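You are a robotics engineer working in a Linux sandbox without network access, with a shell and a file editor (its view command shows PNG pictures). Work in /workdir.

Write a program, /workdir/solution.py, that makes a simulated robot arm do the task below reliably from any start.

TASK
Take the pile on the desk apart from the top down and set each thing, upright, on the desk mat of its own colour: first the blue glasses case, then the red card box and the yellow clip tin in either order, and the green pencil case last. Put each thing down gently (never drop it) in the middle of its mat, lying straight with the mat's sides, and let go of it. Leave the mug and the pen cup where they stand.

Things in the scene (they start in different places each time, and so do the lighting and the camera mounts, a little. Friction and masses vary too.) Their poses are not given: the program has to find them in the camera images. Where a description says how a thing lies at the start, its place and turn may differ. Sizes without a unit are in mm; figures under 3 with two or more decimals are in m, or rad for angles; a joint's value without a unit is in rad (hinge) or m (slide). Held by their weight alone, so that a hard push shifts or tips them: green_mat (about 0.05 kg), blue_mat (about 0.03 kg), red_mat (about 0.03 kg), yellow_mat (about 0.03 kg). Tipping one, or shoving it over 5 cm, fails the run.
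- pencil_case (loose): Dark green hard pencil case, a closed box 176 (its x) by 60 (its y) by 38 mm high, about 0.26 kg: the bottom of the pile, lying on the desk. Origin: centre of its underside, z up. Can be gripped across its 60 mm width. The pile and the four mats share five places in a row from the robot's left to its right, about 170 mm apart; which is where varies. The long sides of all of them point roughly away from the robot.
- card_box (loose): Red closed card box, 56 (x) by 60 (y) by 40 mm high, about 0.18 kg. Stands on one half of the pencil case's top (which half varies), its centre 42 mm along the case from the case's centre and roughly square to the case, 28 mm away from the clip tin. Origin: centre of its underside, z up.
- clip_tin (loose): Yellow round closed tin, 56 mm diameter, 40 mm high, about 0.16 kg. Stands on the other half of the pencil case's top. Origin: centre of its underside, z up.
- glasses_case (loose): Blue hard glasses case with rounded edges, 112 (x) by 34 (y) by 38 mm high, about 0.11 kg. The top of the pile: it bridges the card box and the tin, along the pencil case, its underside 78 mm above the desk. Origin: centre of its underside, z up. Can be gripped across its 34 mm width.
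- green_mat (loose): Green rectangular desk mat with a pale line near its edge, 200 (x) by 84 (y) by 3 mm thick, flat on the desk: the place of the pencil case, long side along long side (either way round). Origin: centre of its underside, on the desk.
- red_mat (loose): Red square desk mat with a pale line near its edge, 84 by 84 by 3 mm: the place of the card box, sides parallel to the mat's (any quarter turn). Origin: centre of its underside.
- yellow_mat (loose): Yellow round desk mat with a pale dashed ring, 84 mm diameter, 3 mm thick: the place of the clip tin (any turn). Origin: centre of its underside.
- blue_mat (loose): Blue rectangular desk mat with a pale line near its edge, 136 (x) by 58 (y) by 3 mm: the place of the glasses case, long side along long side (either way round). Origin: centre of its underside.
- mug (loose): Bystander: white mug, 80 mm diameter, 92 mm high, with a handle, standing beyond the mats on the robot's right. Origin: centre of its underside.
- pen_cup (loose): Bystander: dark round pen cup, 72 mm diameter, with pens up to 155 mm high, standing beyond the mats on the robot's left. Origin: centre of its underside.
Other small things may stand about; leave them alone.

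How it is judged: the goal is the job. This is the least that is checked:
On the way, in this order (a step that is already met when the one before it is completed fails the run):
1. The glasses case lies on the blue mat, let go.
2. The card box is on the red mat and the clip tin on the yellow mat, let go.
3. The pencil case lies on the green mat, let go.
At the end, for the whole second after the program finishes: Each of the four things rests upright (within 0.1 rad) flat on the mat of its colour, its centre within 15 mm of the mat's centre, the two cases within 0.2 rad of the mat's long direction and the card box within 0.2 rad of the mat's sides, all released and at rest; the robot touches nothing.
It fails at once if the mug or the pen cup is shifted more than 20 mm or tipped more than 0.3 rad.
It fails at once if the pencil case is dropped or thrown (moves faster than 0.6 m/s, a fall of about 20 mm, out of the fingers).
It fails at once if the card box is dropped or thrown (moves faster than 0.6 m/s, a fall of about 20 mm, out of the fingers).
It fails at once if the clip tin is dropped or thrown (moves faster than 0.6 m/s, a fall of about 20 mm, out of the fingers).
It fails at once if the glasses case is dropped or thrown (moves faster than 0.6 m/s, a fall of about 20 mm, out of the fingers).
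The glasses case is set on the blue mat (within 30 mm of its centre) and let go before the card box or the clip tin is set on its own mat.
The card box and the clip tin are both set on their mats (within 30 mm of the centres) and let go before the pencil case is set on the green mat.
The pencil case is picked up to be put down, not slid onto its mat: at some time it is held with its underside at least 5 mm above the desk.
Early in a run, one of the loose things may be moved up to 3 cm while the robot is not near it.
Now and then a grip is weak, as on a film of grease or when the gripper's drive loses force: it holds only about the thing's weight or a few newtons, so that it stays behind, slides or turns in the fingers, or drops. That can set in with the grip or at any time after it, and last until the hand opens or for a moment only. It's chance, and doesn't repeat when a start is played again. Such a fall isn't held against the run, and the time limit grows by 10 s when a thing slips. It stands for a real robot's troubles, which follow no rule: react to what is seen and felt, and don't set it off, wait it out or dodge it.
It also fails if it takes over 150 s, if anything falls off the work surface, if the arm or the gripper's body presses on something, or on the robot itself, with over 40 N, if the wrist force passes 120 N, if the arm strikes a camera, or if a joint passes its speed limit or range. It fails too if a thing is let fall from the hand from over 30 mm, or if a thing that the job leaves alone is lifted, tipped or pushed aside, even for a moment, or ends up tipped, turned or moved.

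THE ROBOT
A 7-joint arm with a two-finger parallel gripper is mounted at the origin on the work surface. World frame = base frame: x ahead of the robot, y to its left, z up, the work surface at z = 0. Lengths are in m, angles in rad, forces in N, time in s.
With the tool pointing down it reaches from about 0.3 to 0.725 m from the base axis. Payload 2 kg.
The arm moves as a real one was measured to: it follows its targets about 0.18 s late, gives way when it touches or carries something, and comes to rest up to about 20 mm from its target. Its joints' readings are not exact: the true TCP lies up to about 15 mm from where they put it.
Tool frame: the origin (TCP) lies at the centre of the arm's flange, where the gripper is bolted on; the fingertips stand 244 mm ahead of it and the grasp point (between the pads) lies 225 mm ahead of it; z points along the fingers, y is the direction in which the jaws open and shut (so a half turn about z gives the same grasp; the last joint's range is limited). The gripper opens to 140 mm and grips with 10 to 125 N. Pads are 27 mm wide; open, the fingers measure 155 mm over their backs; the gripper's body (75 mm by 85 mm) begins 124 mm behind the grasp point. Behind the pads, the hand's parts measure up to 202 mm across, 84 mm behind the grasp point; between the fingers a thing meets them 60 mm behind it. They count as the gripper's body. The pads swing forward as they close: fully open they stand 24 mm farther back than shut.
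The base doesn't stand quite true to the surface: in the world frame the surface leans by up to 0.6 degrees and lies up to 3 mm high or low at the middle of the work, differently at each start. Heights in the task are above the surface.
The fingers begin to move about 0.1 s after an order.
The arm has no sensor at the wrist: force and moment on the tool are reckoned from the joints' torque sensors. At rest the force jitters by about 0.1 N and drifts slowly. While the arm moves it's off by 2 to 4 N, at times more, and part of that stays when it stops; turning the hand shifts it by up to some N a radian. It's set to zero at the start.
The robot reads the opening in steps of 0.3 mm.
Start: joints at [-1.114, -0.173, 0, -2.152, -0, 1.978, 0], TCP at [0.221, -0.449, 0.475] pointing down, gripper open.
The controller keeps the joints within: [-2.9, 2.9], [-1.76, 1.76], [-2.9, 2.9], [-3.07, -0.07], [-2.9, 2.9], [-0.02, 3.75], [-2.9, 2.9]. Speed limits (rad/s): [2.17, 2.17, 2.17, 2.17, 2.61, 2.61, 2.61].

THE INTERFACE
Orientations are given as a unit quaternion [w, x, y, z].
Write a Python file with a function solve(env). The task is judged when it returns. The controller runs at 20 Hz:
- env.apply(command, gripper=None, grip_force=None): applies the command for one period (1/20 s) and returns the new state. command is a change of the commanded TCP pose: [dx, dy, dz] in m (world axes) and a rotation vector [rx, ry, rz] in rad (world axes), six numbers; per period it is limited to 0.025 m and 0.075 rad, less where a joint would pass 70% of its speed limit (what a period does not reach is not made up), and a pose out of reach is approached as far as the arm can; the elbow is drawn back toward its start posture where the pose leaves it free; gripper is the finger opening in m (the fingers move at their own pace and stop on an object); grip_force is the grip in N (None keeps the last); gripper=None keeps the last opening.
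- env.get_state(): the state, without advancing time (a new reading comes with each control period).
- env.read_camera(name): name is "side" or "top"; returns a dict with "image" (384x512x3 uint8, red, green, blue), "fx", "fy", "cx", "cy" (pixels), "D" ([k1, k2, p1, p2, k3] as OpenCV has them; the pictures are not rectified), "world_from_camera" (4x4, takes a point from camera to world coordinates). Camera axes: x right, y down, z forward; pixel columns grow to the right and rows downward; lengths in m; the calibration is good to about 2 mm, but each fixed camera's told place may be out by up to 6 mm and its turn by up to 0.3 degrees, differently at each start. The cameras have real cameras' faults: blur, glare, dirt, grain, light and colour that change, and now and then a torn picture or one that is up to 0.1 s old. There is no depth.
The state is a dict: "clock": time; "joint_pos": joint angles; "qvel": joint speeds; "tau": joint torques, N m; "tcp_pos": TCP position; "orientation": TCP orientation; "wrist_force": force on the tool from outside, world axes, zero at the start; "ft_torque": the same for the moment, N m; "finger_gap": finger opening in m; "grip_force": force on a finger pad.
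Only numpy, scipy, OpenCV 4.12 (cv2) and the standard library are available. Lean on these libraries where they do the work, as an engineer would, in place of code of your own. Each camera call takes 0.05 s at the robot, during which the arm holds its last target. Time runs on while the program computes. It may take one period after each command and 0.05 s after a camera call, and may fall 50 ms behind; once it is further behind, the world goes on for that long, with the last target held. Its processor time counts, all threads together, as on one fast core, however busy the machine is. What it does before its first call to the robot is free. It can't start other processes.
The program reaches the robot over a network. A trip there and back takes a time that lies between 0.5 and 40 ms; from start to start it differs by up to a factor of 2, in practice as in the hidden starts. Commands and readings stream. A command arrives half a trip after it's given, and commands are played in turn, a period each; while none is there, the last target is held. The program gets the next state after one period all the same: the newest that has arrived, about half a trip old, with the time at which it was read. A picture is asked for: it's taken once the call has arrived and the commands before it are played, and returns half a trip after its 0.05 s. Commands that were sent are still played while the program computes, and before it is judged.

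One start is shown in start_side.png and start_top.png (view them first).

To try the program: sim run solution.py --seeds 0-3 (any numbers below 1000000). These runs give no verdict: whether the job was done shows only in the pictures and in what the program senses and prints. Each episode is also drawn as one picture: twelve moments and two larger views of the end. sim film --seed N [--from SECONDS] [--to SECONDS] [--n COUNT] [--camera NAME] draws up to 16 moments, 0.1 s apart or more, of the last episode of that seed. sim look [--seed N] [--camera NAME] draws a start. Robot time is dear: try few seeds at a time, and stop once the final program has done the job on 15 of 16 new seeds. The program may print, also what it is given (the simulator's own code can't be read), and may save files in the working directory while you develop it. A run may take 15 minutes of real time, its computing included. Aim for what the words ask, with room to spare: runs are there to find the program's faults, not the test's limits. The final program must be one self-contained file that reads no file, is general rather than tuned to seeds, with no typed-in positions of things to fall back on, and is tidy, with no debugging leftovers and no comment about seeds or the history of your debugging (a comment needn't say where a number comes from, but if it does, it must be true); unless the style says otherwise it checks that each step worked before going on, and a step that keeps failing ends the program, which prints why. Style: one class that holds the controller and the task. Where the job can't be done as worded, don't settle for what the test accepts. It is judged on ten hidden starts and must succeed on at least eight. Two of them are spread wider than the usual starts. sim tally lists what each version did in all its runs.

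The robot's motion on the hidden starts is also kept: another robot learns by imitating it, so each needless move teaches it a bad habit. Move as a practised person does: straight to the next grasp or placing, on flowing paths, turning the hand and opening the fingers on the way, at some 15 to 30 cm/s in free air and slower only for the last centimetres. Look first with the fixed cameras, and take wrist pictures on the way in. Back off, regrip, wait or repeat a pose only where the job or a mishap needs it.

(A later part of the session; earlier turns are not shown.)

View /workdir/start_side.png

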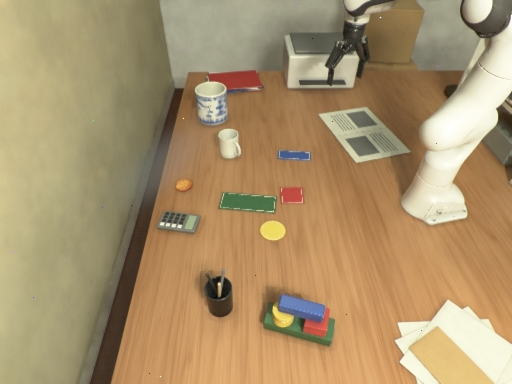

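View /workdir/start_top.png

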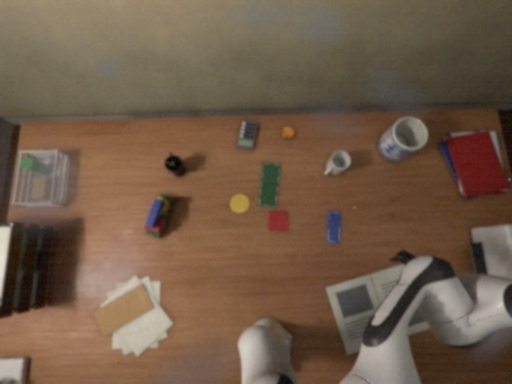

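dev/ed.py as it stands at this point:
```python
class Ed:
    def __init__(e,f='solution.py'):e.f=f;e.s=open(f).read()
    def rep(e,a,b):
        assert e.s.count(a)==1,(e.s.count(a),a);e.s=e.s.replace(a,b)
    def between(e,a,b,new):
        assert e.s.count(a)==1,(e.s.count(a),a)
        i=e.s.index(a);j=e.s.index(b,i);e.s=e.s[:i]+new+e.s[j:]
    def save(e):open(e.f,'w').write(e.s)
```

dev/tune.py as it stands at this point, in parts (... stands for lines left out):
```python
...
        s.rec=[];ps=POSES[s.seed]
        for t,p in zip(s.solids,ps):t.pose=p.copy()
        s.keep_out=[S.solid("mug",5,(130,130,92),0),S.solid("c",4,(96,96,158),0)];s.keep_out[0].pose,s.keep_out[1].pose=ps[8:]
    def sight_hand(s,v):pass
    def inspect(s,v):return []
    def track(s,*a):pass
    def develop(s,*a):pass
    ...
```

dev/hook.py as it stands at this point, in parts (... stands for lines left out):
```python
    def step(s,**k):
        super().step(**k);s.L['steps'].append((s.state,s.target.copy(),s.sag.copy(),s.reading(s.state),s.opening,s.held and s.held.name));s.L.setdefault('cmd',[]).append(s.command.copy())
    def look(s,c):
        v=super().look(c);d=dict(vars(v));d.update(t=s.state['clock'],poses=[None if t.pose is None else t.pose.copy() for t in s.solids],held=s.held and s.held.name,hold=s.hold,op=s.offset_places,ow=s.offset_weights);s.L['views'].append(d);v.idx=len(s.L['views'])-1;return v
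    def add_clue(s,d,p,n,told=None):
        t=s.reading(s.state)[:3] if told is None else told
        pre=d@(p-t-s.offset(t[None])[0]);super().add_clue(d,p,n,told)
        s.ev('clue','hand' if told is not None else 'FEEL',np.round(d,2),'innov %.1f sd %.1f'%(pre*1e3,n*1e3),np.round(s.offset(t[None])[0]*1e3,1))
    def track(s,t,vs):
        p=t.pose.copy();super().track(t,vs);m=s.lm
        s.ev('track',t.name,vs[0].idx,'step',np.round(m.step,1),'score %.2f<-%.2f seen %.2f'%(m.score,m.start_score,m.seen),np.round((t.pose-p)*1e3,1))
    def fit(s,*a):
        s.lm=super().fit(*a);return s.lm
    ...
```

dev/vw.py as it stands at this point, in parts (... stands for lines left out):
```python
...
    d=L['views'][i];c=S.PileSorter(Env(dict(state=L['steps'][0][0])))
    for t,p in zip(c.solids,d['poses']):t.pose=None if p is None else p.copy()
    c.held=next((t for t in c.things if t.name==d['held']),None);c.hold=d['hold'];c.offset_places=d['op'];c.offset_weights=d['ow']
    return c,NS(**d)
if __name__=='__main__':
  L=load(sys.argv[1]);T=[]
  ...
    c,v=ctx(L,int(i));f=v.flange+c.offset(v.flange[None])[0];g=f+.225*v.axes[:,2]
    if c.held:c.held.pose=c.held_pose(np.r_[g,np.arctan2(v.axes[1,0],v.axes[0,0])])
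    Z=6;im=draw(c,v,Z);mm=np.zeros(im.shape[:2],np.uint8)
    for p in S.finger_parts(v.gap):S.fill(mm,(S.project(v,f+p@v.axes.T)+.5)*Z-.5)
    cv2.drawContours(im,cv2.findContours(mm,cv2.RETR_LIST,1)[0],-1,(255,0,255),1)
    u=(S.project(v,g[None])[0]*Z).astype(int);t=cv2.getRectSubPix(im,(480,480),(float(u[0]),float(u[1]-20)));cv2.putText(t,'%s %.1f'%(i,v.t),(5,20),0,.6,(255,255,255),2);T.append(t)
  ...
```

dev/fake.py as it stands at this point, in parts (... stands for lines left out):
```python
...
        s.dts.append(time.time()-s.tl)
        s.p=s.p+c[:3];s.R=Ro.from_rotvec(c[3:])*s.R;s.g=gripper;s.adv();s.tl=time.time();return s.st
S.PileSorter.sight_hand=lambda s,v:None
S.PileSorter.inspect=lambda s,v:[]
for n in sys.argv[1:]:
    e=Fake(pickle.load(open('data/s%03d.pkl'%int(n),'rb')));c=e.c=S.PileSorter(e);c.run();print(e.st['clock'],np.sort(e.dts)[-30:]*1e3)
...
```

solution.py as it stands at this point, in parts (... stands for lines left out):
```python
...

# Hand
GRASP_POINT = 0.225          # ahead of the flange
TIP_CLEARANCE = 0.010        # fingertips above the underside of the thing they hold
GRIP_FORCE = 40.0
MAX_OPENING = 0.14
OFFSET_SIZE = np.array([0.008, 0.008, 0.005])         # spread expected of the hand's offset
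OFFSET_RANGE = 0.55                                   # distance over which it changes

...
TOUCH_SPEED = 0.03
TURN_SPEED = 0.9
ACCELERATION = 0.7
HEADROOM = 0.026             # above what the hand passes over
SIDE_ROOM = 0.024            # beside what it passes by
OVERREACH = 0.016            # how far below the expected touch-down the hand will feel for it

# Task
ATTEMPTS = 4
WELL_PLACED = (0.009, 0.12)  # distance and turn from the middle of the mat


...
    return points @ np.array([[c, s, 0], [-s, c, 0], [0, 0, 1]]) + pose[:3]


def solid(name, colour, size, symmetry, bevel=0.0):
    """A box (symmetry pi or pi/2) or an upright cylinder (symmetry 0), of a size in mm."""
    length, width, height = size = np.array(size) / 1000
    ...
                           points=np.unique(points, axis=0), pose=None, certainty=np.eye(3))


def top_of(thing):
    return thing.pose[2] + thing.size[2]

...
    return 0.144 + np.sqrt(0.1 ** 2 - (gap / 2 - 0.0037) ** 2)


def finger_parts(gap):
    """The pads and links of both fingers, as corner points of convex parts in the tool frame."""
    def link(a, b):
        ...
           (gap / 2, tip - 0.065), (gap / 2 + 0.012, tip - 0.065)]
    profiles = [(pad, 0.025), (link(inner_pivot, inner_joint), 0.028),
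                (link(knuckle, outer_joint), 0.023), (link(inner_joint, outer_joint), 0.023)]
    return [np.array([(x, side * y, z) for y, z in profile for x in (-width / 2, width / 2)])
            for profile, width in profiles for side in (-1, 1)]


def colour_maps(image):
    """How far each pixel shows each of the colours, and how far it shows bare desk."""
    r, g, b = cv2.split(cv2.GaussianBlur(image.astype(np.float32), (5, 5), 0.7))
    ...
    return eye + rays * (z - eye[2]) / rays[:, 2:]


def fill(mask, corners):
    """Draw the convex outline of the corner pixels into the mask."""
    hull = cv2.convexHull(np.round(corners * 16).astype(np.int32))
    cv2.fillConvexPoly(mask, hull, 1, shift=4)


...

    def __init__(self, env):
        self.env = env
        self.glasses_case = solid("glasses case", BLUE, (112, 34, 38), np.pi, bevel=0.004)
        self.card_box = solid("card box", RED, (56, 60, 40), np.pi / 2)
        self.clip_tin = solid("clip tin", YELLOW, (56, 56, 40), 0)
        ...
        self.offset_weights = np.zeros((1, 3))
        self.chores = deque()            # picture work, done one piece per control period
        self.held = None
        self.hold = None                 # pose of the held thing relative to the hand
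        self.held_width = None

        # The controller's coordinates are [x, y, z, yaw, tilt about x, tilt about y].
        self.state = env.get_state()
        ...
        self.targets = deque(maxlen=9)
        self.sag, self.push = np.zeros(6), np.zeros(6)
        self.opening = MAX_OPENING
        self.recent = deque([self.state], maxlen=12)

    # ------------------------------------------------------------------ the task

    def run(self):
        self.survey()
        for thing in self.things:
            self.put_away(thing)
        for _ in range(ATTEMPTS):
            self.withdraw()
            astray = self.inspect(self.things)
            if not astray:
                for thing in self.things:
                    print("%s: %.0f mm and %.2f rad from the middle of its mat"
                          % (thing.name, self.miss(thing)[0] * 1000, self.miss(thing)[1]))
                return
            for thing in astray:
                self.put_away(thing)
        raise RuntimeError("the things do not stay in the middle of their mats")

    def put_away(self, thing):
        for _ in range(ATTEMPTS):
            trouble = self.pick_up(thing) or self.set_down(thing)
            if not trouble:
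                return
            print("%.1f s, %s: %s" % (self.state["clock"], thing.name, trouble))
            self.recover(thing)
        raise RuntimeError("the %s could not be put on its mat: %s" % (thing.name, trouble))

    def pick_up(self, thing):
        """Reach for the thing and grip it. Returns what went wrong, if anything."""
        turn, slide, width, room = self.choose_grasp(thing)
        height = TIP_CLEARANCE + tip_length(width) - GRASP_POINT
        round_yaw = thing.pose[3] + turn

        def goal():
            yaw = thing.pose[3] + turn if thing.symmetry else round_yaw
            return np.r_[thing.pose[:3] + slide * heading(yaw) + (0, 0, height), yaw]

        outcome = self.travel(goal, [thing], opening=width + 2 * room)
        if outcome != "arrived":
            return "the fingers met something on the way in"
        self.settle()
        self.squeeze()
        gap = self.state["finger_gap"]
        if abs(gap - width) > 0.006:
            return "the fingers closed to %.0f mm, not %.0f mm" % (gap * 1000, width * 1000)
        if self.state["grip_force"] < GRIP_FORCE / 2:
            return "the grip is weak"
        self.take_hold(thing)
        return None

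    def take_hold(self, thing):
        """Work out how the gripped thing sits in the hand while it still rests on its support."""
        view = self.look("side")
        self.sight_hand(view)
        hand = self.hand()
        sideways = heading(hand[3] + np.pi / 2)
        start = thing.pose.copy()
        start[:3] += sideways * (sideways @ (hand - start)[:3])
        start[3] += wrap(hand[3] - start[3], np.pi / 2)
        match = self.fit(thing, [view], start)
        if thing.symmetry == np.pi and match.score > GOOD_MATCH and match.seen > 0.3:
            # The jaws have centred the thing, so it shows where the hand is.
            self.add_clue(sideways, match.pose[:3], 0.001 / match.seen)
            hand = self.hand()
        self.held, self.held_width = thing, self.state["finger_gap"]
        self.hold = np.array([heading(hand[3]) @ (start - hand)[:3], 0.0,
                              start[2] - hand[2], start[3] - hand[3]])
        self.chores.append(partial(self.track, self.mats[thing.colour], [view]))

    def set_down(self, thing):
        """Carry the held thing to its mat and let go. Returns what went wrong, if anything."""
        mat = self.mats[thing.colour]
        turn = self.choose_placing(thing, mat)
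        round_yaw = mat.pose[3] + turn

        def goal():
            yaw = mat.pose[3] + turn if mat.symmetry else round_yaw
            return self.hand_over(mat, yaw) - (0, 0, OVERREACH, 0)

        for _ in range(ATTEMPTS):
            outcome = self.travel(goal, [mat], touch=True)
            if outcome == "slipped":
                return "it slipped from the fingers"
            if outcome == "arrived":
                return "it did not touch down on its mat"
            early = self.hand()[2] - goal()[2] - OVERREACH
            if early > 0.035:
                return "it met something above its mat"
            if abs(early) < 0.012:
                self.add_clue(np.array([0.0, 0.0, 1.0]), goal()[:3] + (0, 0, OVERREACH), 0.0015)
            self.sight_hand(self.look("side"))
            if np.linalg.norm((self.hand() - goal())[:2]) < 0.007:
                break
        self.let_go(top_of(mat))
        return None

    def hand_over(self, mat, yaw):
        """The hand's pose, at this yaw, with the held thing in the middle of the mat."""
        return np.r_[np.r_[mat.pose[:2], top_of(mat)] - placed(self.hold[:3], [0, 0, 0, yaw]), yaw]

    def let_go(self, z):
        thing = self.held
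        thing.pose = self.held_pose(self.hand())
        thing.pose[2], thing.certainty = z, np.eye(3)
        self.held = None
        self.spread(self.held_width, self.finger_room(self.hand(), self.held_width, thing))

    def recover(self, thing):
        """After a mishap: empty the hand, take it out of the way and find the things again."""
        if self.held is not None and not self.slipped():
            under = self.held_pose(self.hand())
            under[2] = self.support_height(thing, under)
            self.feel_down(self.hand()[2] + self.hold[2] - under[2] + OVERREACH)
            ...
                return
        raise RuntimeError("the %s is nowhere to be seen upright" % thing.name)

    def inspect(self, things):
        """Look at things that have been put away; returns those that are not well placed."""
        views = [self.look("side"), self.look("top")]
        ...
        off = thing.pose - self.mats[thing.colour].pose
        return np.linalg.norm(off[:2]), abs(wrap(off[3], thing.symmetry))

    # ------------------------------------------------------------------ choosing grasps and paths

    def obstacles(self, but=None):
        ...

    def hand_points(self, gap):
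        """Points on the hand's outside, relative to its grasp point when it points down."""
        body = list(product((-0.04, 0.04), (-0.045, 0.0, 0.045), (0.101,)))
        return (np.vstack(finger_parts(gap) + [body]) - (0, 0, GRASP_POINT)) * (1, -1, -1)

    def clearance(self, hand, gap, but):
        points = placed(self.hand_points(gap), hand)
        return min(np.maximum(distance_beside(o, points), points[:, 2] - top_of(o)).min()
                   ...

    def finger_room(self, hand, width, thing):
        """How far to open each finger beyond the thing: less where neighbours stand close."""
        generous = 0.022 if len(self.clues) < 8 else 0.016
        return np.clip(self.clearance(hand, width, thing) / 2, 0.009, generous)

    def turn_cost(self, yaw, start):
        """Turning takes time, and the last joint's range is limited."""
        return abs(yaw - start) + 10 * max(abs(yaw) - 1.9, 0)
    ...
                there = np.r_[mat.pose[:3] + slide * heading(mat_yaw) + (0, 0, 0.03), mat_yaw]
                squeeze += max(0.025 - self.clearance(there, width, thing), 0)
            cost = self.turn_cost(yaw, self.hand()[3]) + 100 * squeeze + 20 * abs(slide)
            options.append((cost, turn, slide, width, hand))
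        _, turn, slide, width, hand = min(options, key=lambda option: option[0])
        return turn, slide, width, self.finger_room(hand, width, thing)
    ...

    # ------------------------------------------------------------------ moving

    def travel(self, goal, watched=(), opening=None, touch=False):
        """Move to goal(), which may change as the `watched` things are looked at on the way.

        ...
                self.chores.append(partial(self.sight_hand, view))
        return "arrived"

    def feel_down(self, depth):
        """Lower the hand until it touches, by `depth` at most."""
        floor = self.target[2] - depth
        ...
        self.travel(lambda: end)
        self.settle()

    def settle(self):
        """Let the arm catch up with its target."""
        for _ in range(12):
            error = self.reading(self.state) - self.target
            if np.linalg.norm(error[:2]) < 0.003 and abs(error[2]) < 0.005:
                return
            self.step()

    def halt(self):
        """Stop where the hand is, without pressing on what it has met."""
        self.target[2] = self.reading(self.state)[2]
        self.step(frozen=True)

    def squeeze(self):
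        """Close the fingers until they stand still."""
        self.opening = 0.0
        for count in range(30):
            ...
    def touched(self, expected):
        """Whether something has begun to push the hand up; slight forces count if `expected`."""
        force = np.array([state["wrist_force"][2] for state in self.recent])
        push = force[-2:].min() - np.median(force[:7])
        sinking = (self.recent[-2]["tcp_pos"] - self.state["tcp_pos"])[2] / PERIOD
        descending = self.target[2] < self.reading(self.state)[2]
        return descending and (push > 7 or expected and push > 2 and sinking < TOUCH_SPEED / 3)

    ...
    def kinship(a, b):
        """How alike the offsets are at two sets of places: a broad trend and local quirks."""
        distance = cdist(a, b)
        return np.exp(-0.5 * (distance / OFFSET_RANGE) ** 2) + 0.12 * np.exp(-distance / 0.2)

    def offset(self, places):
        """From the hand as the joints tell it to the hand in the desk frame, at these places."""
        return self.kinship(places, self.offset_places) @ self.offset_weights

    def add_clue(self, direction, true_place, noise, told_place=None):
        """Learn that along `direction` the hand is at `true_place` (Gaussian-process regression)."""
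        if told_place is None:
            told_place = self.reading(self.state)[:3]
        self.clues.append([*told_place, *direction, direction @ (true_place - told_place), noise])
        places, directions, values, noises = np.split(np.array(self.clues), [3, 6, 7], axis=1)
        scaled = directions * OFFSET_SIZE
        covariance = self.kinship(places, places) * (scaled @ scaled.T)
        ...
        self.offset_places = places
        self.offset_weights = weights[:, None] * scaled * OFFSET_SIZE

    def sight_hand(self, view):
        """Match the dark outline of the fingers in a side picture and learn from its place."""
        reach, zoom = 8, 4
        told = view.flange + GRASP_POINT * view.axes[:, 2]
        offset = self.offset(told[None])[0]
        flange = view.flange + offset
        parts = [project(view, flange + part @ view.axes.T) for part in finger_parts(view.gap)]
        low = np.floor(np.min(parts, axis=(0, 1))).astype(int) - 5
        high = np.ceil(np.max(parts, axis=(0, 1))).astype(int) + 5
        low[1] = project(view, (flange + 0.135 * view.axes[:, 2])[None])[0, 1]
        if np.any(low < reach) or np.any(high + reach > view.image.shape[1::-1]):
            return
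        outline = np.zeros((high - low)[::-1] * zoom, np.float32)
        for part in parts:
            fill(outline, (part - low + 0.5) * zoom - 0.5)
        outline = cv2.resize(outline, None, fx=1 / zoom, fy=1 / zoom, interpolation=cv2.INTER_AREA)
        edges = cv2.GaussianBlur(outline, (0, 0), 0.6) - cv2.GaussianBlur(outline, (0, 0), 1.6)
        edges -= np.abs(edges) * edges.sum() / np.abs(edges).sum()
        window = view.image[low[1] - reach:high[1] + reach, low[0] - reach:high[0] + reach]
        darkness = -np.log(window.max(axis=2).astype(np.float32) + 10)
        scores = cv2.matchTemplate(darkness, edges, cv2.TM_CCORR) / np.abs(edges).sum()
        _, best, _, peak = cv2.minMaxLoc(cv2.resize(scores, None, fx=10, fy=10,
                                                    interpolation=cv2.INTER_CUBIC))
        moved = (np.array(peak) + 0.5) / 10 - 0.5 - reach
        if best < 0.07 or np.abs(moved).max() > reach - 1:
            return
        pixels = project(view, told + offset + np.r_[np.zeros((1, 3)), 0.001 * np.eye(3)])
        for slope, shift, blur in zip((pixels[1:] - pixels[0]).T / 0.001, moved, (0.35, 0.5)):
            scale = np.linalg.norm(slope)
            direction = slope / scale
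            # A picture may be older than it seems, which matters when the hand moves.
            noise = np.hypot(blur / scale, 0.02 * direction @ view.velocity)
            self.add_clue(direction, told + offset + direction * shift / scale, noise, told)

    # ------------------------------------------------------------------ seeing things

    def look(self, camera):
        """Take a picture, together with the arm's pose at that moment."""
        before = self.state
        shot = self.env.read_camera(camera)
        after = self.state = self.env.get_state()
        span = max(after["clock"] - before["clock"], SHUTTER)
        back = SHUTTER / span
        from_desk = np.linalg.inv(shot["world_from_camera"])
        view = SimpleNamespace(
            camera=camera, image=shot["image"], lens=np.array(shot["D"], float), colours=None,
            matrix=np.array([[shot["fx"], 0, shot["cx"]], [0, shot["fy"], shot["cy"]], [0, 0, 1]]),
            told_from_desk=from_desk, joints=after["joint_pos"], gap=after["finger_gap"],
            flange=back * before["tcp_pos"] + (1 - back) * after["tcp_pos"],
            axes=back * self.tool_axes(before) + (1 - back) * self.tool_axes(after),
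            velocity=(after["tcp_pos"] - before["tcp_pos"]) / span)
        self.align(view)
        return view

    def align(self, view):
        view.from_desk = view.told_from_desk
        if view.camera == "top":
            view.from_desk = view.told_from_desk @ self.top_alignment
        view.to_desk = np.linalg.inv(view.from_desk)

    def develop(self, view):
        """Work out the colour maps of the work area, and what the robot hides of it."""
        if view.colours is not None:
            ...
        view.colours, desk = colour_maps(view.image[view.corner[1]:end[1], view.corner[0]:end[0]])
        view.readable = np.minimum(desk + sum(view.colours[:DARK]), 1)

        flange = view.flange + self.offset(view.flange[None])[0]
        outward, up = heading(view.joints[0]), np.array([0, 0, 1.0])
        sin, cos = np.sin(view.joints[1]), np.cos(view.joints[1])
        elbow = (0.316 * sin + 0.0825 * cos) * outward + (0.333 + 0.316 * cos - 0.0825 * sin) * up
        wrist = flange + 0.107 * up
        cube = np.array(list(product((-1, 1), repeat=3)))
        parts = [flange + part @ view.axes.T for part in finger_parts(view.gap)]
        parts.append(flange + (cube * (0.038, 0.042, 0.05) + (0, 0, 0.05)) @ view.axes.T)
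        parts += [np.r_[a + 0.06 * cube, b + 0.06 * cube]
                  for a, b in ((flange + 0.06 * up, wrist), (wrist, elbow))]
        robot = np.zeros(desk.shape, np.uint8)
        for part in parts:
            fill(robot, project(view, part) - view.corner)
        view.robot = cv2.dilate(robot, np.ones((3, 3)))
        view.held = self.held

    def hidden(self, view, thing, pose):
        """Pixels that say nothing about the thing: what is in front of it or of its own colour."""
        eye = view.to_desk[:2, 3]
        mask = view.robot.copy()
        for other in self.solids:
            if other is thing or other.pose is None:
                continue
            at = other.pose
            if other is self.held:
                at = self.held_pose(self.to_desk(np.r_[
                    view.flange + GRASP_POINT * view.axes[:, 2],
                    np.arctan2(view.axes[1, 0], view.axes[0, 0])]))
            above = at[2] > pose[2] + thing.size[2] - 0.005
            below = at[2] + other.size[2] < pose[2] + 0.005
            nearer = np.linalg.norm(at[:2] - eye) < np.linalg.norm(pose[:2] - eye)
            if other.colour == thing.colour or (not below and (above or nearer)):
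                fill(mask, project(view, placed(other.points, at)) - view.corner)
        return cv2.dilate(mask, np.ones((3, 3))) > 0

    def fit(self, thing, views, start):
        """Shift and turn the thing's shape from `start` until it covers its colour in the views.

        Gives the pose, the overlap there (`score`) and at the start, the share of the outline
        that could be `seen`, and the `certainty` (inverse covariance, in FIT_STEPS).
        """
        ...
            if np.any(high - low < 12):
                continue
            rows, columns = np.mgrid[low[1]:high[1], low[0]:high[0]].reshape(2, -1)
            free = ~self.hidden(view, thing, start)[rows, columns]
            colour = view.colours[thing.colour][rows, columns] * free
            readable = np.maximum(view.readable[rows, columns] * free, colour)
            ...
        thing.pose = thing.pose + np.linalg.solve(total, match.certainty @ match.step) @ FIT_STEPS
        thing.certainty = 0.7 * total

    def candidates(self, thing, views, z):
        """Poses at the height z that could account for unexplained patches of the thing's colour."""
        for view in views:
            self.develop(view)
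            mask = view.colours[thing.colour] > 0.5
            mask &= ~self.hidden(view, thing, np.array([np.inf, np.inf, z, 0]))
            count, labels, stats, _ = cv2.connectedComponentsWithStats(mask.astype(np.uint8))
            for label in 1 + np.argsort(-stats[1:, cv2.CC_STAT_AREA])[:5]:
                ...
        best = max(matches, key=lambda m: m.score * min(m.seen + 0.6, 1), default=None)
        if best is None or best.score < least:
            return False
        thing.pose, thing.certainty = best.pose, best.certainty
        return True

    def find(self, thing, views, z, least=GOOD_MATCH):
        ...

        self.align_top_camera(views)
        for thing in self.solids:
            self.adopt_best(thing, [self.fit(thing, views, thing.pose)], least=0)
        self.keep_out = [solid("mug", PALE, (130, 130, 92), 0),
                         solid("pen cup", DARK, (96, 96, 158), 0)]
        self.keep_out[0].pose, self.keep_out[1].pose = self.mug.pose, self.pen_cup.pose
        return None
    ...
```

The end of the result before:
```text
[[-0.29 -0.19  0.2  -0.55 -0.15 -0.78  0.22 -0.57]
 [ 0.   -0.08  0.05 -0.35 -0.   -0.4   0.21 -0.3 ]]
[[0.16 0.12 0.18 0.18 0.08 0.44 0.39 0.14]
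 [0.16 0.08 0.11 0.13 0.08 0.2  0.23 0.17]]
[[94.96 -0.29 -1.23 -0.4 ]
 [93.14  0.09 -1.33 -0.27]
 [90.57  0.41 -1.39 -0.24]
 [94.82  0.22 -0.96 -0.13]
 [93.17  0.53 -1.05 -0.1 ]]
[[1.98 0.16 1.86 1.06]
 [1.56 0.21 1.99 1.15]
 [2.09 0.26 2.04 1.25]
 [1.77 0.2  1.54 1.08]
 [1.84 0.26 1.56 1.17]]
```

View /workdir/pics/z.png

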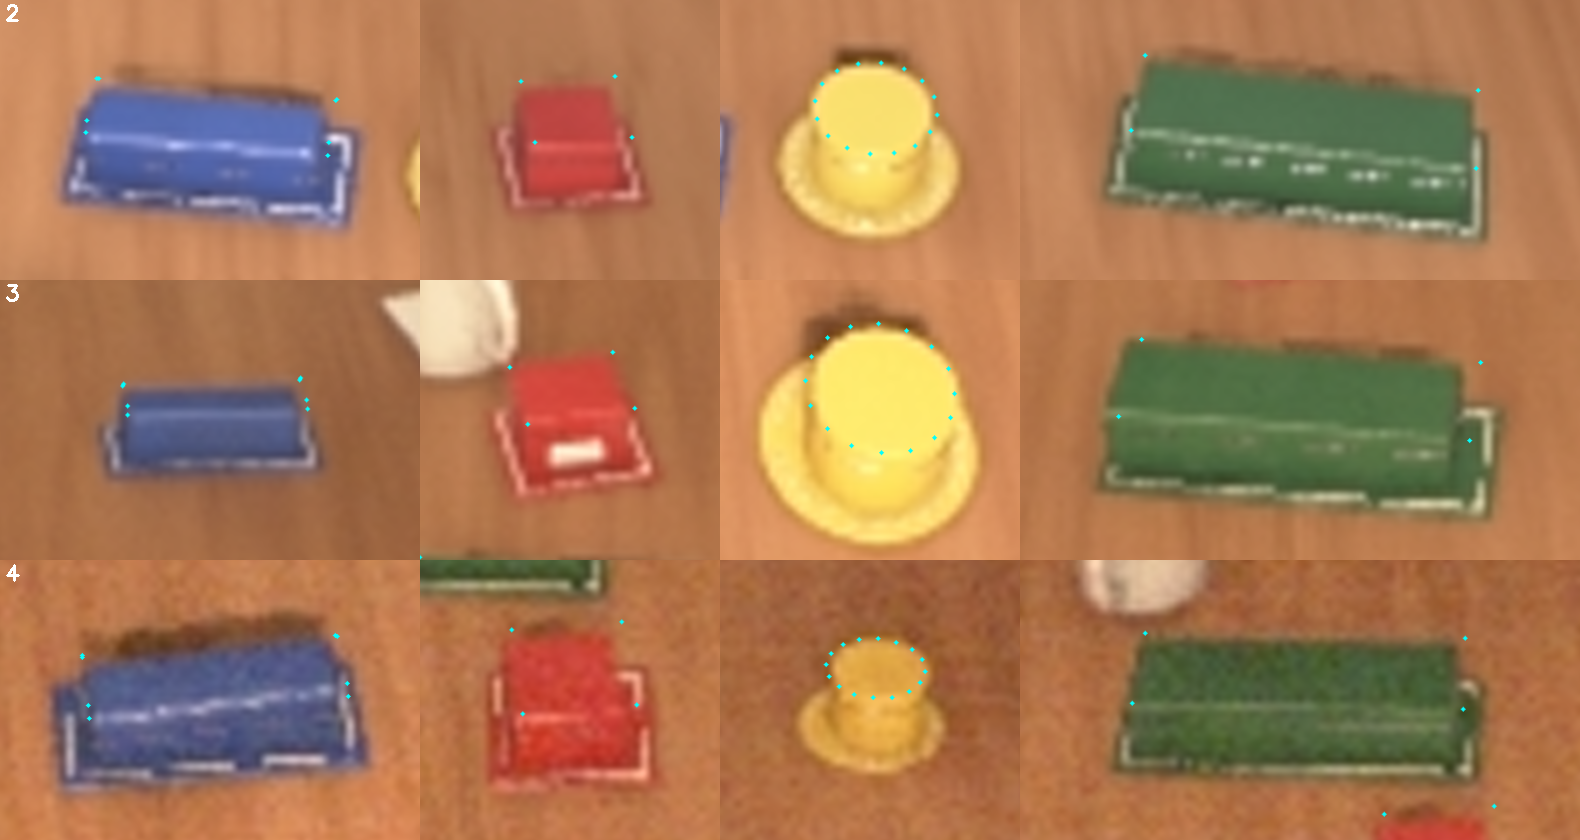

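```bash
cd /workdir; python3 - <<'E'
import sys;sys.path.insert(0,'dev')
from ed import Ed
e=Ed()
e.rep("TIP_CLEARANCE = 0.010 ","TIP_CLEARANCE = 0.013 ")
e.between("OFFSET_SIZE =","\n# Motion",'''BASE_TURN = 0.014            # the joints' usual error, as the cameras show it: a turn of the base
OFFSET_SIZE = np.array([0.007, 0.007, 0.005])         # spread expected of the rest of the offset
OFFSET_RANGE = 0.6                                    # distance over which it changes
''')
e.rep("HEADROOM = 0.026 ","HEADROOM = 0.028 ")
e.rep("WELL_PLACED = (0.009, 0.12) ","WELL_PLACED = (0.011, 0.13) ")
e.between("def solid(","def top_of",'''def cylinder(radius, bottom, top):
    return np.array([radius * heading(a) + (0, 0, z)
                     for a in np.arange(16) * np.pi / 8 for z in (bottom, top)])


def solid(name, colour, size, symmetry, bevel=0.0):
    """A box (symmetry pi or pi/2) or an upright cylinder (symmetry 0), of a size in mm."""
    length, width, height = size = np.array(size) / 1000
    if symmetry:
        points = [(sx * length / 2, sy * (width / 2 - by), height / 2 + sz * (height / 2 - bz))
                  for sx, sy, sz in product((-1, 1), repeat=3)
                  for by, bz in ((bevel, 0), (0, bevel))]
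    else:
        points = cylinder(width / 2, 0, height)
    return SimpleNamespace(name=name, colour=colour, size=size, symmetry=symmetry,
                           points=np.unique(points, axis=0), pose=None, certainty=np.eye(3),
                           growth={"side": 0.0, "top": 0.0}, in_sight=True, tries=0)


''')
e.between("def finger_parts","    def link(",'''def hand_parts(gap):
    """The hand's body, links and pads, as corner points of convex parts in the tool frame."""
''')
e.between("    return [np.array([(x, side * y, z)","def colour_maps",'''    body = [cylinder(0.037, 0, 0.046),
            np.array(list(product((-0.019, 0.019), (-0.04, 0.04), (0.04, 0.09))))]
    return body + [np.array([(x, side * y, z) for y, z in profile for x in (-width / 2, width / 2)])
                   for profile, width in profiles for side in (-1, 1)]


''')
e.rep("bevel=0.004","bevel=0.005")
e.rep("        self.hold = None                 # pose of the held thing relative to the hand\n","        self.hold = None                 # pose of the held thing relative to the hand\n        self.hold_doubt = None           # covariance of its x and z, in mm\n")
e.rep("self.recent = deque([self.state], maxlen=12)","self.recent = deque([self.state], maxlen=16)")
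e.between("    def run(self):","    def hand_over(",'''    def run(self):
        self.survey()
        while thing := self.next_job() or self.last_check():
            thing.tries += 1
            if thing.tries > ATTEMPTS:
                raise RuntimeError("the %s could not be put on its mat" % thing.name)
            trouble = self.pick_up(thing)
            if self.held is not None:
                trouble = self.set_down(thing)
            if trouble:
                print("%.1f s, %s: %s" % (self.state["clock"], thing.name, trouble))
                self.recover(thing)
        for thing in self.things:
            distance, turn = self.miss(thing)
            print("%s: %.0f mm and %.2f rad off its mat's middle" % (thing.name, distance * 1e3, turn))

    def next_job(self):
        """The first thing, in the order of the task, that is not well placed."""
        return next((t for t in self.things if np.any(np.greater(self.miss(t), WELL_PLACED))), None)

    def last_check(self):
        self.withdraw()
        views = [self.look("side"), self.look("top")]
        for thing in [*self.mats.values(), *self.things]:
            self.track(thing, views)
        return self.next_job()

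    def miss(self, thing):
        off = thing.pose - self.mats[thing.colour].pose
        return np.linalg.norm(off[:2]), abs(wrap(off[3], thing.symmetry))

    def pick_up(self, thing):
        """Reach for the thing and grip it. Returns what went wrong, if anything.

        The last placing is checked on the way, and the reach is called off if that has failed.
        """
        turn, slide, width, room = self.choose_grasp(thing)
        height = TIP_CLEARANCE + tip_length(width) - GRASP_POINT
        first_yaw = thing.pose[3] + turn

        def goal():
            yaw = thing.pose[3] + turn if thing.symmetry else first_yaw
            return np.r_[thing.pose[:3] + slide * heading(yaw) + (0, 0, height), yaw]

        watched = [thing, self.mats[thing.colour]]
        index = self.things.index(thing)
        if index:
            watched += [self.mats[self.things[index - 1].colour], self.things[index - 1]]
        outcome = self.travel(goal, watched, opening=width + 2 * room,
                              unless=lambda: self.next_job() is not thing)
        if outcome == "called off":
            return None
        if outcome == "touched" or not self.settle():
            return "the fingers met something on the way in"
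        self.squeeze()
        gap = self.state["finger_gap"]
        if abs(gap - width) > 0.007:
            return "the fingers closed to %.0f mm, not %.0f mm" % (gap * 1e3, width * 1e3)
        if self.state["grip_force"] < GRIP_FORCE / 2:
            return "the grip is weak"
        self.take_hold(thing)
        return None

    def take_hold(self, thing):
        """Work out how the gripped thing sits in the hand while it still rests on its support."""
        self.held, self.held_width = thing, self.state["finger_gap"]
        hand = self.hand()
        off = thing.pose - hand
        self.hold = np.array([heading(hand[3]) @ off[:3], 0, off[2], off[3] - wrap(off[3], np.pi / 2)])
        self.hold_doubt = np.diag([3.0, 5.0 if thing is self.glasses_case else 2.0]) ** 2
        view = self.look("side")
        self.sight_hand(view)
        self.track_held(view)
        self.feel_height(thing.pose[2])
        self.chores.append(partial(self.track, self.mats[thing.colour], [view]))

    def feel_height(self, z):
        """The held thing rests at the height z, which tells how high the hand is."""
        noise = np.sqrt(self.hold_doubt[1, 1] + 0.5) / 1000
        self.add_clue(np.array([0, 0, 1.0]), np.array([0, 0, z - self.hold[2]]), noise)

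    def set_down(self, thing):
        """Carry the held thing to its mat and let go. Returns what went wrong, if anything."""
        mat = self.mats[thing.colour]
        turn = self.choose_placing(thing, mat)
        first_yaw = mat.pose[3] + turn

        def goal():
            yaw = mat.pose[3] + turn if mat.symmetry else first_yaw
            return self.hand_over(mat, yaw) - (0, 0, OVERREACH, 0)

        for _ in range(ATTEMPTS):
            outcome = self.travel(goal, [mat], touch=True)
            if outcome == "slipped":
                return "it slipped from the fingers"
            if outcome == "arrived":
                return "it did not touch down on its mat"
            early = self.hand()[2] - goal()[2] - OVERREACH
            if early > 0.035:
                return "it met something above its mat"
            if abs(early) < 0.012:
                self.feel_height(top_of(mat))
            self.sight_hand(self.look("side"))
            if np.linalg.norm((self.hand() - goal())[:2]) < 0.007:
                break
        self.let_go(top_of(mat))
        return None

''')
e.rep("        thing.pose[2], thing.certainty = z, np.eye(3)\n","        thing.pose[2], thing.certainty = z, 0.3 * np.eye(3)\n")
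e.between("    def inspect(self","    # ------------------------------------------------------------------ choosing","")
e.between("        body = list(product((-0.04","    def clearance",'''        return (np.vstack(hand_parts(gap)) - (0, 0, GRASP_POINT)) * (1, -1, -1)

''')
e.between("        generous = 0.022","    def turn_cost",'''        return np.clip(self.clearance(hand, width, thing) / 2, 0.010, 0.021)

''')
e.rep("            options.append((cost, turn","""            if not thing.symmetry and self.next_job() is not self.pencil_case:
                cost += 1.1 * abs(wrap(yaw - self.pencil_case.pose[3], np.pi))
            options.append((cost, turn""")
e.s=e.s.replace("if not thing.symmetry and self.next_job() is not self.pencil_case:","if thing is self.clip_tin:")
e.between("    def travel(self","    def feel_down",'''    def travel(self, goal, watched=(), opening=None, touch=False, unless=lambda: False):
        """Move to goal(), which may change as the `watched` things are looked at on the way.

        With `touch` the move ends at a creep. Returns how it ended: "arrived", "touched",
        "slipped" or, once unless() holds, "called off".
        """
        gaps = {self.opening if self.held is None else self.held_width, opening} - {None}
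        path = self.plan_path(self.to_desk(self.target[:4]), goal(), gaps)
        times, left = self.time_path(path, touch)
        path[:, :3] -= self.offset(path[:, :3])
        path += np.outer(left / left[0], self.target[:4] - path[0])
        left -= OVERREACH * touch
        looks = self.plan_looks(left[0], watched)
        shift, now, owed = np.zeros(4), 0.0, 0.0

        while now < times[-1]:
            # A picture holds up the commands; the steps around it are longer, to keep the flow.
            looking = bool(looks) and np.interp(now, times, left) < looks[0][0] and not owed
            now += PERIOD + owed + LOOK_PAUSE / 2 * looking
            owed = LOOK_PAUSE / 2 * looking
            to_go = np.interp(now, times, left)
            if left[0] - to_go > min(0.06, left[0] / 2):
                change = self.to_arm(goal()) - path[-1] - shift
                if to_go < 0.06 and np.linalg.norm(change[:2]) > 0.012:
                    return self.travel(goal, watched, opening, touch, unless)
                limit = np.array([0.004, 0.004, 0.004, 0.03])
                shift += np.clip(0.35 * change, -limit, limit)
                self.opening = opening or self.opening
            self.target[:4] = shift + [np.interp(now, times, column) for column in path.T]
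            self.step(feeling=touch and to_go < 0.012)
            if self.slipped():
                self.halt()
                return "slipped"
            if self.touched(touch and to_go < 0.03):
                self.halt()
                return "touched"
            if unless():
                return "called off"
            if looking:
                self.glance(looks.pop(0)[1], watched if to_go > 0.1 else watched[:1])
        return "arrived"

    @staticmethod
    def plan_looks(length, watched):
        """(Distance to go, camera) of the pictures to be taken on a path of this length."""
        looks = [(to_go, "side") for to_go in (0.38, 0.17, 0.05)]
        if not all(thing.in_sight for thing in watched[:2]):
            looks.insert(1, (0.27, "top"))
        return [look for look in looks if watched and look[0] < length - 0.03]

    def glance(self, camera, things):
        """Take a picture on the move and leave the work on it for the next control periods."""
        view = self.look(camera)
        self.chores.clear()
        if camera == "side":
            self.sight_hand(view)
        self.chores.extend(partial(self.track, thing, [view]) for thing in things)
        if camera == "side" and self.held is not None:
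            self.chores.append(partial(self.track_held, view))

''')
e.rep("OVERREACH = ","LOOK_PAUSE = 0.07            # s that a picture holds up the commands\nOVERREACH = ")
e.between("    def settle(self","    def halt(",'''    def settle(self):
        """Let the arm catch up with its target. Returns False if something is in the way."""
        for _ in range(12):
            error = self.reading(self.state) - self.target
            if np.linalg.norm(error[:2]) < 0.0035 and abs(error[2]) < 0.005:
                return True
            self.step()
            if self.touched(False):
                break
        if self.touched(False) or error[2] > 0.008:
            self.halt()
            return False
        return True

''')
e.rep("push = force[-2:].min() - np.median(force[:7])","push = force[-2:].mean() - np.median(force[:10])")
e.rep("""        sinking = (self.recent[-2]["tcp_pos"] - self.state["tcp_pos"])[2] / PERIOD
""","""        sinking = (self.recent[-2]["tcp_pos"] - self.recent[-1]["tcp_pos"])[2] / PERIOD
""")
e.rep("        return self.kinship(places, self.offset_places) @ self.offset_weights\n","""        usual = BASE_TURN * np.cross((0, 0, 1), places)
        return usual + self.kinship(places, self.offset_places) @ self.offset_weights
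""")
e.rep("        self.clues.append([*told_place, *direction, direction @ (true_place - told_place), noise])\n","""        unusual = true_place - told_place - BASE_TURN * np.cross((0, 0, 1), told_place)
        self.clues.append([*told_place, *direction, direction @ unusual, noise])
""")
e.rep("0.12 * np.exp(-distance / 0.2)","0.05 * np.exp(-distance / 0.2)")
e.between("    def sight_hand(","    # ------------------------------------------------------------------ seeing",'''    def sight_hand(self, view):
        """Match the hand's dark outline in a side picture and learn from where it is."""
        reach, zoom = 8, 4
        wrist = cylinder(0.043, -0.06, -0.008)          # white, and in front of the hand's top
        *parts, wrist = [project(view, view.flange + view.offset + part @ view.axes.T)
                         for part in [*hand_parts(view.gap), wrist]]
        corners = np.vstack(parts)
        low = np.maximum(corners.min(axis=0) - 5, reach).astype(int)
        high = np.minimum(corners.max(axis=0) + 6, np.array(view.image.shape[1::-1]) - reach)
        high = high.astype(int)
        if np.any(high - low < 20):
            return
        outline = np.zeros((high - low)[::-1] * zoom, np.float32)
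        for part in parts:
            fill(outline, (part - low + 0.5) * zoom - 0.5)
        fill(outline, (wrist - low + 0.5) * zoom - 0.5, value=0)
        outline = cv2.resize(outline, None, fx=1 / zoom, fy=1 / zoom, interpolation=cv2.INTER_AREA)
        edges = cv2.GaussianBlur(outline, (0, 0), 0.6) - cv2.GaussianBlur(outline, (0, 0), 1.6)
        edges -= np.abs(edges) * edges.sum() / np.abs(edges).sum()

        window = view.image[low[1] - reach:high[1] + reach, low[0] - reach:high[0] + reach]
        window = window.astype(np.float32)
        blackness = -np.log(2.5 * window.max(axis=2) - 1.5 * window.min(axis=2) + 10)
        scores = cv2.matchTemplate(blackness, edges, cv2.TM_CCORR) / np.abs(edges).sum()
        _, best, _, peak = cv2.minMaxLoc(cv2.resize(scores, None, fx=10, fy=10,
                                                    interpolation=cv2.INTER_CUBIC))
        moved = (np.array(peak) + 0.5) / 10 - 0.5 - reach
        if best < 0.1 or np.abs(moved).max() > reach - 1:
            return

        told = view.hand[:3]
        pixels = project(view, told + view.offset + np.r_[np.zeros((1, 3)), 0.001 * np.eye(3)])
        slopes = (pixels[1:] - pixels[0]).T / 0.001
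        view.offset = view.offset + np.linalg.pinv(slopes) @ moved
        view.hand_seen = True
        for slope in slopes:
            scale = np.linalg.norm(slope)
            # A picture may be older than it seems, which matters when the hand moves.
            noise = np.hypot(0.35 / scale, 0.015 * slope @ view.velocity / scale)
            self.add_clue(slope / scale, told + view.offset, noise, told)

    def track_held(self, view):
        """Follow the held thing's place between the jaws: along the pads and up or down them."""
        if self.held is None or view.held is not self.held or not view.hand_seen:
            return
        hand = view.hand + np.r_[view.offset, 0]
        match = self.fit(self.held, [view], self.held_pose(hand))
        if match.score < GOOD_MATCH:
            return
        ray = hand[:3] - view.to_desk[:3, 3]
        effect = np.c_[heading(hand[3])[:2], -ray[:2] / ray[2]]
        noise = np.linalg.inv(match.certainty)[:2, :2] + np.eye(2)
        step = match.step[:2]
        doubt = self.hold_doubt + 0.5 * np.eye(2)
        if step @ np.linalg.solve(effect @ doubt @ effect.T + noise, step) > 12:
            doubt += np.diag([25.0, 100.0])             # it has slid in the fingers
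        gain = doubt @ effect.T @ np.linalg.inv(effect @ doubt @ effect.T + noise)
        self.hold[[0, 2]] += gain @ step / 1000
        self.hold_doubt = doubt - gain @ effect @ doubt

''')
e.rep("def fill(mask, corners):","def fill(mask, corners, value=1):");e.rep("hull, 1, shift=4","hull, value, shift=4")
e.between("        view = SimpleNamespace(\n","        self.align(view)\n        return view",'''        hand = (back * self.reading(before) + (1 - back) * self.reading(after))[:4]
        view = SimpleNamespace(
            camera=camera, image=shot["image"], lens=np.array(shot["D"], float), colours=None,
            matrix=np.array([[shot["fx"], 0, shot["cx"]], [0, shot["fy"], shot["cy"]], [0, 0, 1]]),
            told_from_desk=np.linalg.inv(shot["world_from_camera"]),
            hand=hand, offset=self.offset(hand[None, :3])[0], hand_seen=False, held=self.held,
            joints=after["joint_pos"], gap=after["finger_gap"],
            flange=back * before["tcp_pos"] + (1 - back) * after["tcp_pos"],
            axes=back * self.tool_axes(before) + (1 - back) * self.tool_axes(after),
            velocity=(after["tcp_pos"] - before["tcp_pos"]) / span)
''')
e.rep('        from_desk = np.linalg.inv(shot["world_from_camera"])\n','')
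e.rep("        flange = view.flange + self.offset(view.flange[None])[0]\n","        flange = view.flange + view.offset\n")
e.between("        parts = [flange + part @ view.axes.T for part in finger_parts","        parts += [np.r_","        parts = [flange + part @ view.axes.T for part in hand_parts(view.gap)]\n")
e.between("        view.robot = cv2.dilate(robot","    def fit(",'''        view.robot = cv2.dilate(robot, np.ones((3, 3)))

    def masks(self, view, thing, pose):
        """The pixels in which something stands in front of the thing, or has the same colour."""
        eye = view.to_desk[:2, 3]
        hidden, alike = view.robot.copy(), np.zeros_like(view.robot)
        for other in self.solids:
            if other is thing or other.pose is None:
                continue
            at = other.pose
            if other is view.held and other is self.held:
                at = self.held_pose(view.hand + np.r_[view.offset, 0])
            above = at[2] > pose[2] + thing.size[2] - 0.005
            below = at[2] + other.size[2] < pose[2] + 0.005
            nearer = np.linalg.norm(at[:2] - eye) < np.linalg.norm(pose[:2] - eye)
            if other.colour == thing.colour or (not below and (above or nearer)):
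                fill(alike if other.colour == thing.colour else hidden,
                     project(view, placed(other.points, at)) - view.corner)
        return cv2.dilate(hidden, np.ones((2, 2))) > 0, cv2.dilate(alike, np.ones((3, 3))) > 0

''')
e.between("            free = ~self.hidden(","    def candidates(",'''            hidden, alike = (mask[rows, columns] for mask in self.masks(view, thing, start))
            colour = view.colours[thing.colour][rows, columns] * ~hidden
            readable = np.maximum(view.readable[rows, columns] * ~hidden, colour)
            pixels = np.c_[columns + view.corner[0], rows + view.corner[1], np.ones(len(rows))]
            patches.append((view, pixels, colour * ~alike, readable * ~alike, colour * alike))

        # Gauss-Newton on the pose and, per view, on how much the blur makes the outline grow.
        x = usual = np.r_[np.zeros(3), [thing.growth[patch[0].camera] for patch in patches]]
        prior = np.diag([0.001] * 3 + [12.0] * len(patches))
        for softness in (2, 1.5) + (1,) * 10:
            normal, gradient = prior.copy(), prior @ (x - usual)
            common, either, seen, rim = 0, 10, 0, 1
            for i, (view, pixels, colour, readable, shared) in enumerate(patches):
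                distance, slopes = outline_distance(view, thing, start + x[:3] @ FIT_STEPS, pixels)
                distance -= x[3 + i]
                blur, weight = EDGE_BLUR[view.camera] * softness, VIEW_WEIGHT[view.camera]
                inside, edge, band = distance < 0, np.abs(distance) < 2.5, np.abs(distance) < 5 * blur
                common += weight * (colour + shared / 4)[inside].sum()
                either += weight * ((readable + shared / 4)[inside].sum() + colour[edge & ~inside].sum())
                seen += weight * readable[edge].sum()
                rim += weight * edge.sum()
                cover = expit(-distance[band] / blur)
                rate = weight * readable[band] * cover * (1 - cover) / blur
                jacobian = np.zeros((len(cover), len(x)))
                jacobian[:, :3], jacobian[:, 3 + i] = rate[:, None] * slopes[band], -rate
                normal += jacobian.T @ jacobian
                gradient += jacobian.T @ (weight * (colour[band] - readable[band] * cover))
            step = np.clip(np.linalg.solve(normal, gradient), -10, 10)
            x = x - step
            if softness == 1 and np.abs(step).max() < 0.25:
                break
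        return SimpleNamespace(
            pose=start + x[:3] @ FIT_STEPS, step=x[:3], score=common / either, seen=seen / rim,
            certainty=np.linalg.inv(np.linalg.inv(normal)[:3, :3]),
            growth={patch[0].camera: growth for patch, growth in zip(patches, x[3:])})

    def track(self, thing, views):
        """Bring a resting thing's pose up to date with new pictures. Returns the match."""
        match = self.fit(thing, views, thing.pose)
        if [view.camera for view in views] == ["side"]:
            thing.in_sight = match.seen > 0.4 and match.score > GOOD_MATCH
        if match.score < GOOD_MATCH or match.seen < 0.1:
            return match
        if match.seen > 0.7:
            thing.growth.update(match.growth)
        surprise = match.step @ match.certainty @ match.step
        if surprise > 20 and np.linalg.norm(match.step * (1, 1, 0.5)) > 4:
            thing.pose, thing.certainty = match.pose, match.certainty       # it has been moved
        else:
            total = thing.certainty + match.seen * match.certainty
            step = np.linalg.solve(total, match.seen * match.certainty @ match.step)
            thing.pose = thing.pose + step @ FIT_STEPS
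            thing.certainty = 0.85 * total
        return match

''')
e.rep("the overlap there (`score`) and at the start, the share of the outline","the overlap there (`score`), the share of the outline")
e.rep("            mask &= ~self.hidden(view, thing, np.array([np.inf, np.inf, z, 0]))","            mask &= ~np.logical_or(*self.masks(view, thing, np.array([np.inf, np.inf, z, 0])))")
e.rep("        thing.pose, thing.certainty = best.pose, best.certainty\n","        thing.pose, thing.certainty = best.pose, best.seen * best.certainty\n        thing.growth.update(best.growth)\n")
e.rep("            self.adopt_best(thing, [self.fit(thing, views, thing.pose)], least=0)\n","            self.adopt_best(thing, [self.fit(thing, views, thing.pose)], least=0)\n        self.track(self.mats[BLUE], views[:1])\n")
e.save()

e=Ed('dev/hook.py')
e.rep("d=dict(vars(v));d.update(","d=dict(vars(v));d.update(growth=[dict(t.growth) for t in s.solids],")
e.rep("hold=s.hold,","hold=None if s.hold is None else s.hold.copy(),")
e.rep("p=t.pose.copy();super().track(t,vs);m=s.lm","p=t.pose.copy();m=super().track(t,vs)")
e.rep("'score %.2f<-%.2f seen %.2f'%(m.score,m.start_score,m.seen),np.round((t.pose-p)*1e3,1))","'score %.2f seen %.2f sur %.0f'%(m.score,m.seen,m.step@m.certainty@m.step),np.round((t.pose-p)*1e3,1),vs[-1].camera);return m\n    def track_held(s,v):\n        super().track_held(v);m=s.lm;s.ev('inhand',v.idx,np.round(m.step,1),'score %.2f seen %.2f'%(m.score,m.seen),np.round(s.hold*1e3,1),np.round(np.diag(s.hold_doubt)**.5,1))")
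e.save()
e=Ed('dev/vw.py');e.rep("S.finger_parts","S.hand_parts")
e.rep("    return c,NS(**d)","    for t,g in zip(c.solids,d.get('growth',[])):t.growth=dict(g)\n    v=NS(**d);v.held=c.held\n    return c,v");e.save()
e=Ed('dev/tune.py');e.rep("def inspect(s,v):return []","def track_held(s,v):pass");e.save()
e=Ed('dev/fake.py');e.rep("S.PileSorter.inspect=lambda s,v:[]","S.PileSorter.last_check=lambda s:None");e.save()
E
OMP_NUM_THREADS=1 python3 dev/off.py | cut -c1-200 | tail -8;  OMP_NUM_THREADS=1 python3 dev/fake.py 1 3 | tail -12
```

```text
016 0.61s -1, 0(95/85)  8,-0(89/46)  3, 0(89/50) -2, 0(89/60) -0,-0(97/95) -0, 1(77/80)  1,-0(95/86)  1,-0(96/95)  3,-10(84/78)  7,13(56/74) rep 0.3 0.01
017 0.75s -1,-0(97/88) -2, 1(90/64)  3,-1(86/ 9)  2, 3(95/63)  0,-0(98/96)  0,-0(79/78)  0, 0(81/84)  1,-1(96/96)  3,-1(94/88)  8, 0(78/76) rep 1.3 0.02
018 0.66s -1, 1(93/90) -1, 0(81/60)  2, 1(86/ 1)  4, 3(92/61)  1,-0(99/94) -0,-1(80/77)  0, 0(89/85)  1,-0(96/96)  6,-41(78/85)  5, 1(71/73) rep 0.2 0.00
019 0.75s -0, 1(95/90) -1, 1(88/70) -6,-6(83/59)  4, 4(93/53)  0,-2(96/95) -1, 1(80/80) -0,-1(94/81)  1,-1(96/95) -2,-4(94/85) -0,-1(73/79) rep 0.1 0.00
020 0.79s -2, 1(95/87) -2, 1(89/60) -3,-3(86/27)  4, 2(94/53)  1,-1(98/96)  1,-0(75/78)  1,-0(85/85)  1,-1(97/96) -1,-5(88/87)  3, 4(72/77) rep 0.4 0.01
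021 0.87s -5,-2(94/89) -3,-1(90/57) -5, 9(88/44)  3,-1(94/50)  4,-1(91/94)  1,-3(59/79) -0, 0(82/84) -0, 0(96/95) -2,-2(87/87)  1,-1(80/78) rep 1.7 0.01
022 0.73s -1, 1(95/85)  5,-0(91/54)  5, 1(88/61) -0, 2(94/65)  2,-0(96/95)  1,-2(76/80) -0, 0(94/86)  0,-0(97/95) -1,-2(93/88)  3, 0(72/81) rep 0.2 0.01
023 0.63s -2,-2(97/89)  2,-0(91/58)  6,10(85/60)  3,-7(93/55) -1, 1(95/94) -0,-1(80/80)  1, 1(87/81)  1, 1(98/91) -0,-10(85/89)  2, 1(77/75) rep 0.3 0.00
glasses case: 0 mm and 0.00 rad off its mat's middle
card box: 1 mm and 0.00 rad off its mat's middle
clip tin: 1 mm and 0.00 rad off its mat's middle
pencil case: 1 mm and 0.00 rad off its mat's middle
24.90000000000022 [ 12.3  13.7  13.9  13.9  14.1  14.1  14.4  14.6  14.6  14.8  14.9  14.9  15.   15.2  15.4  15.9  17.3  17.5  18.1  19.9  20.   20.3  20.6  21.   21.8  22.9  23.7  25.6  34.4 723.2]
Traceback (most recent call last):
  File "/workdir/dev/fake.py", line 28, in <module>
    e=Fake(pickle.load(open('data/s%03d.pkl'%int(n),'rb')));c=e.c=S.PileSorter(e);c.run();print(e.st['clock'],np.sort(e.dts)[-30:]*1e3)
                                                                                  ~~~~~^^
  File "/workdir/solution.py", line 260, in run
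    raise RuntimeError("the %s could not be put on its mat" % thing.name)
RuntimeError: the card box could not be put on its mat
```

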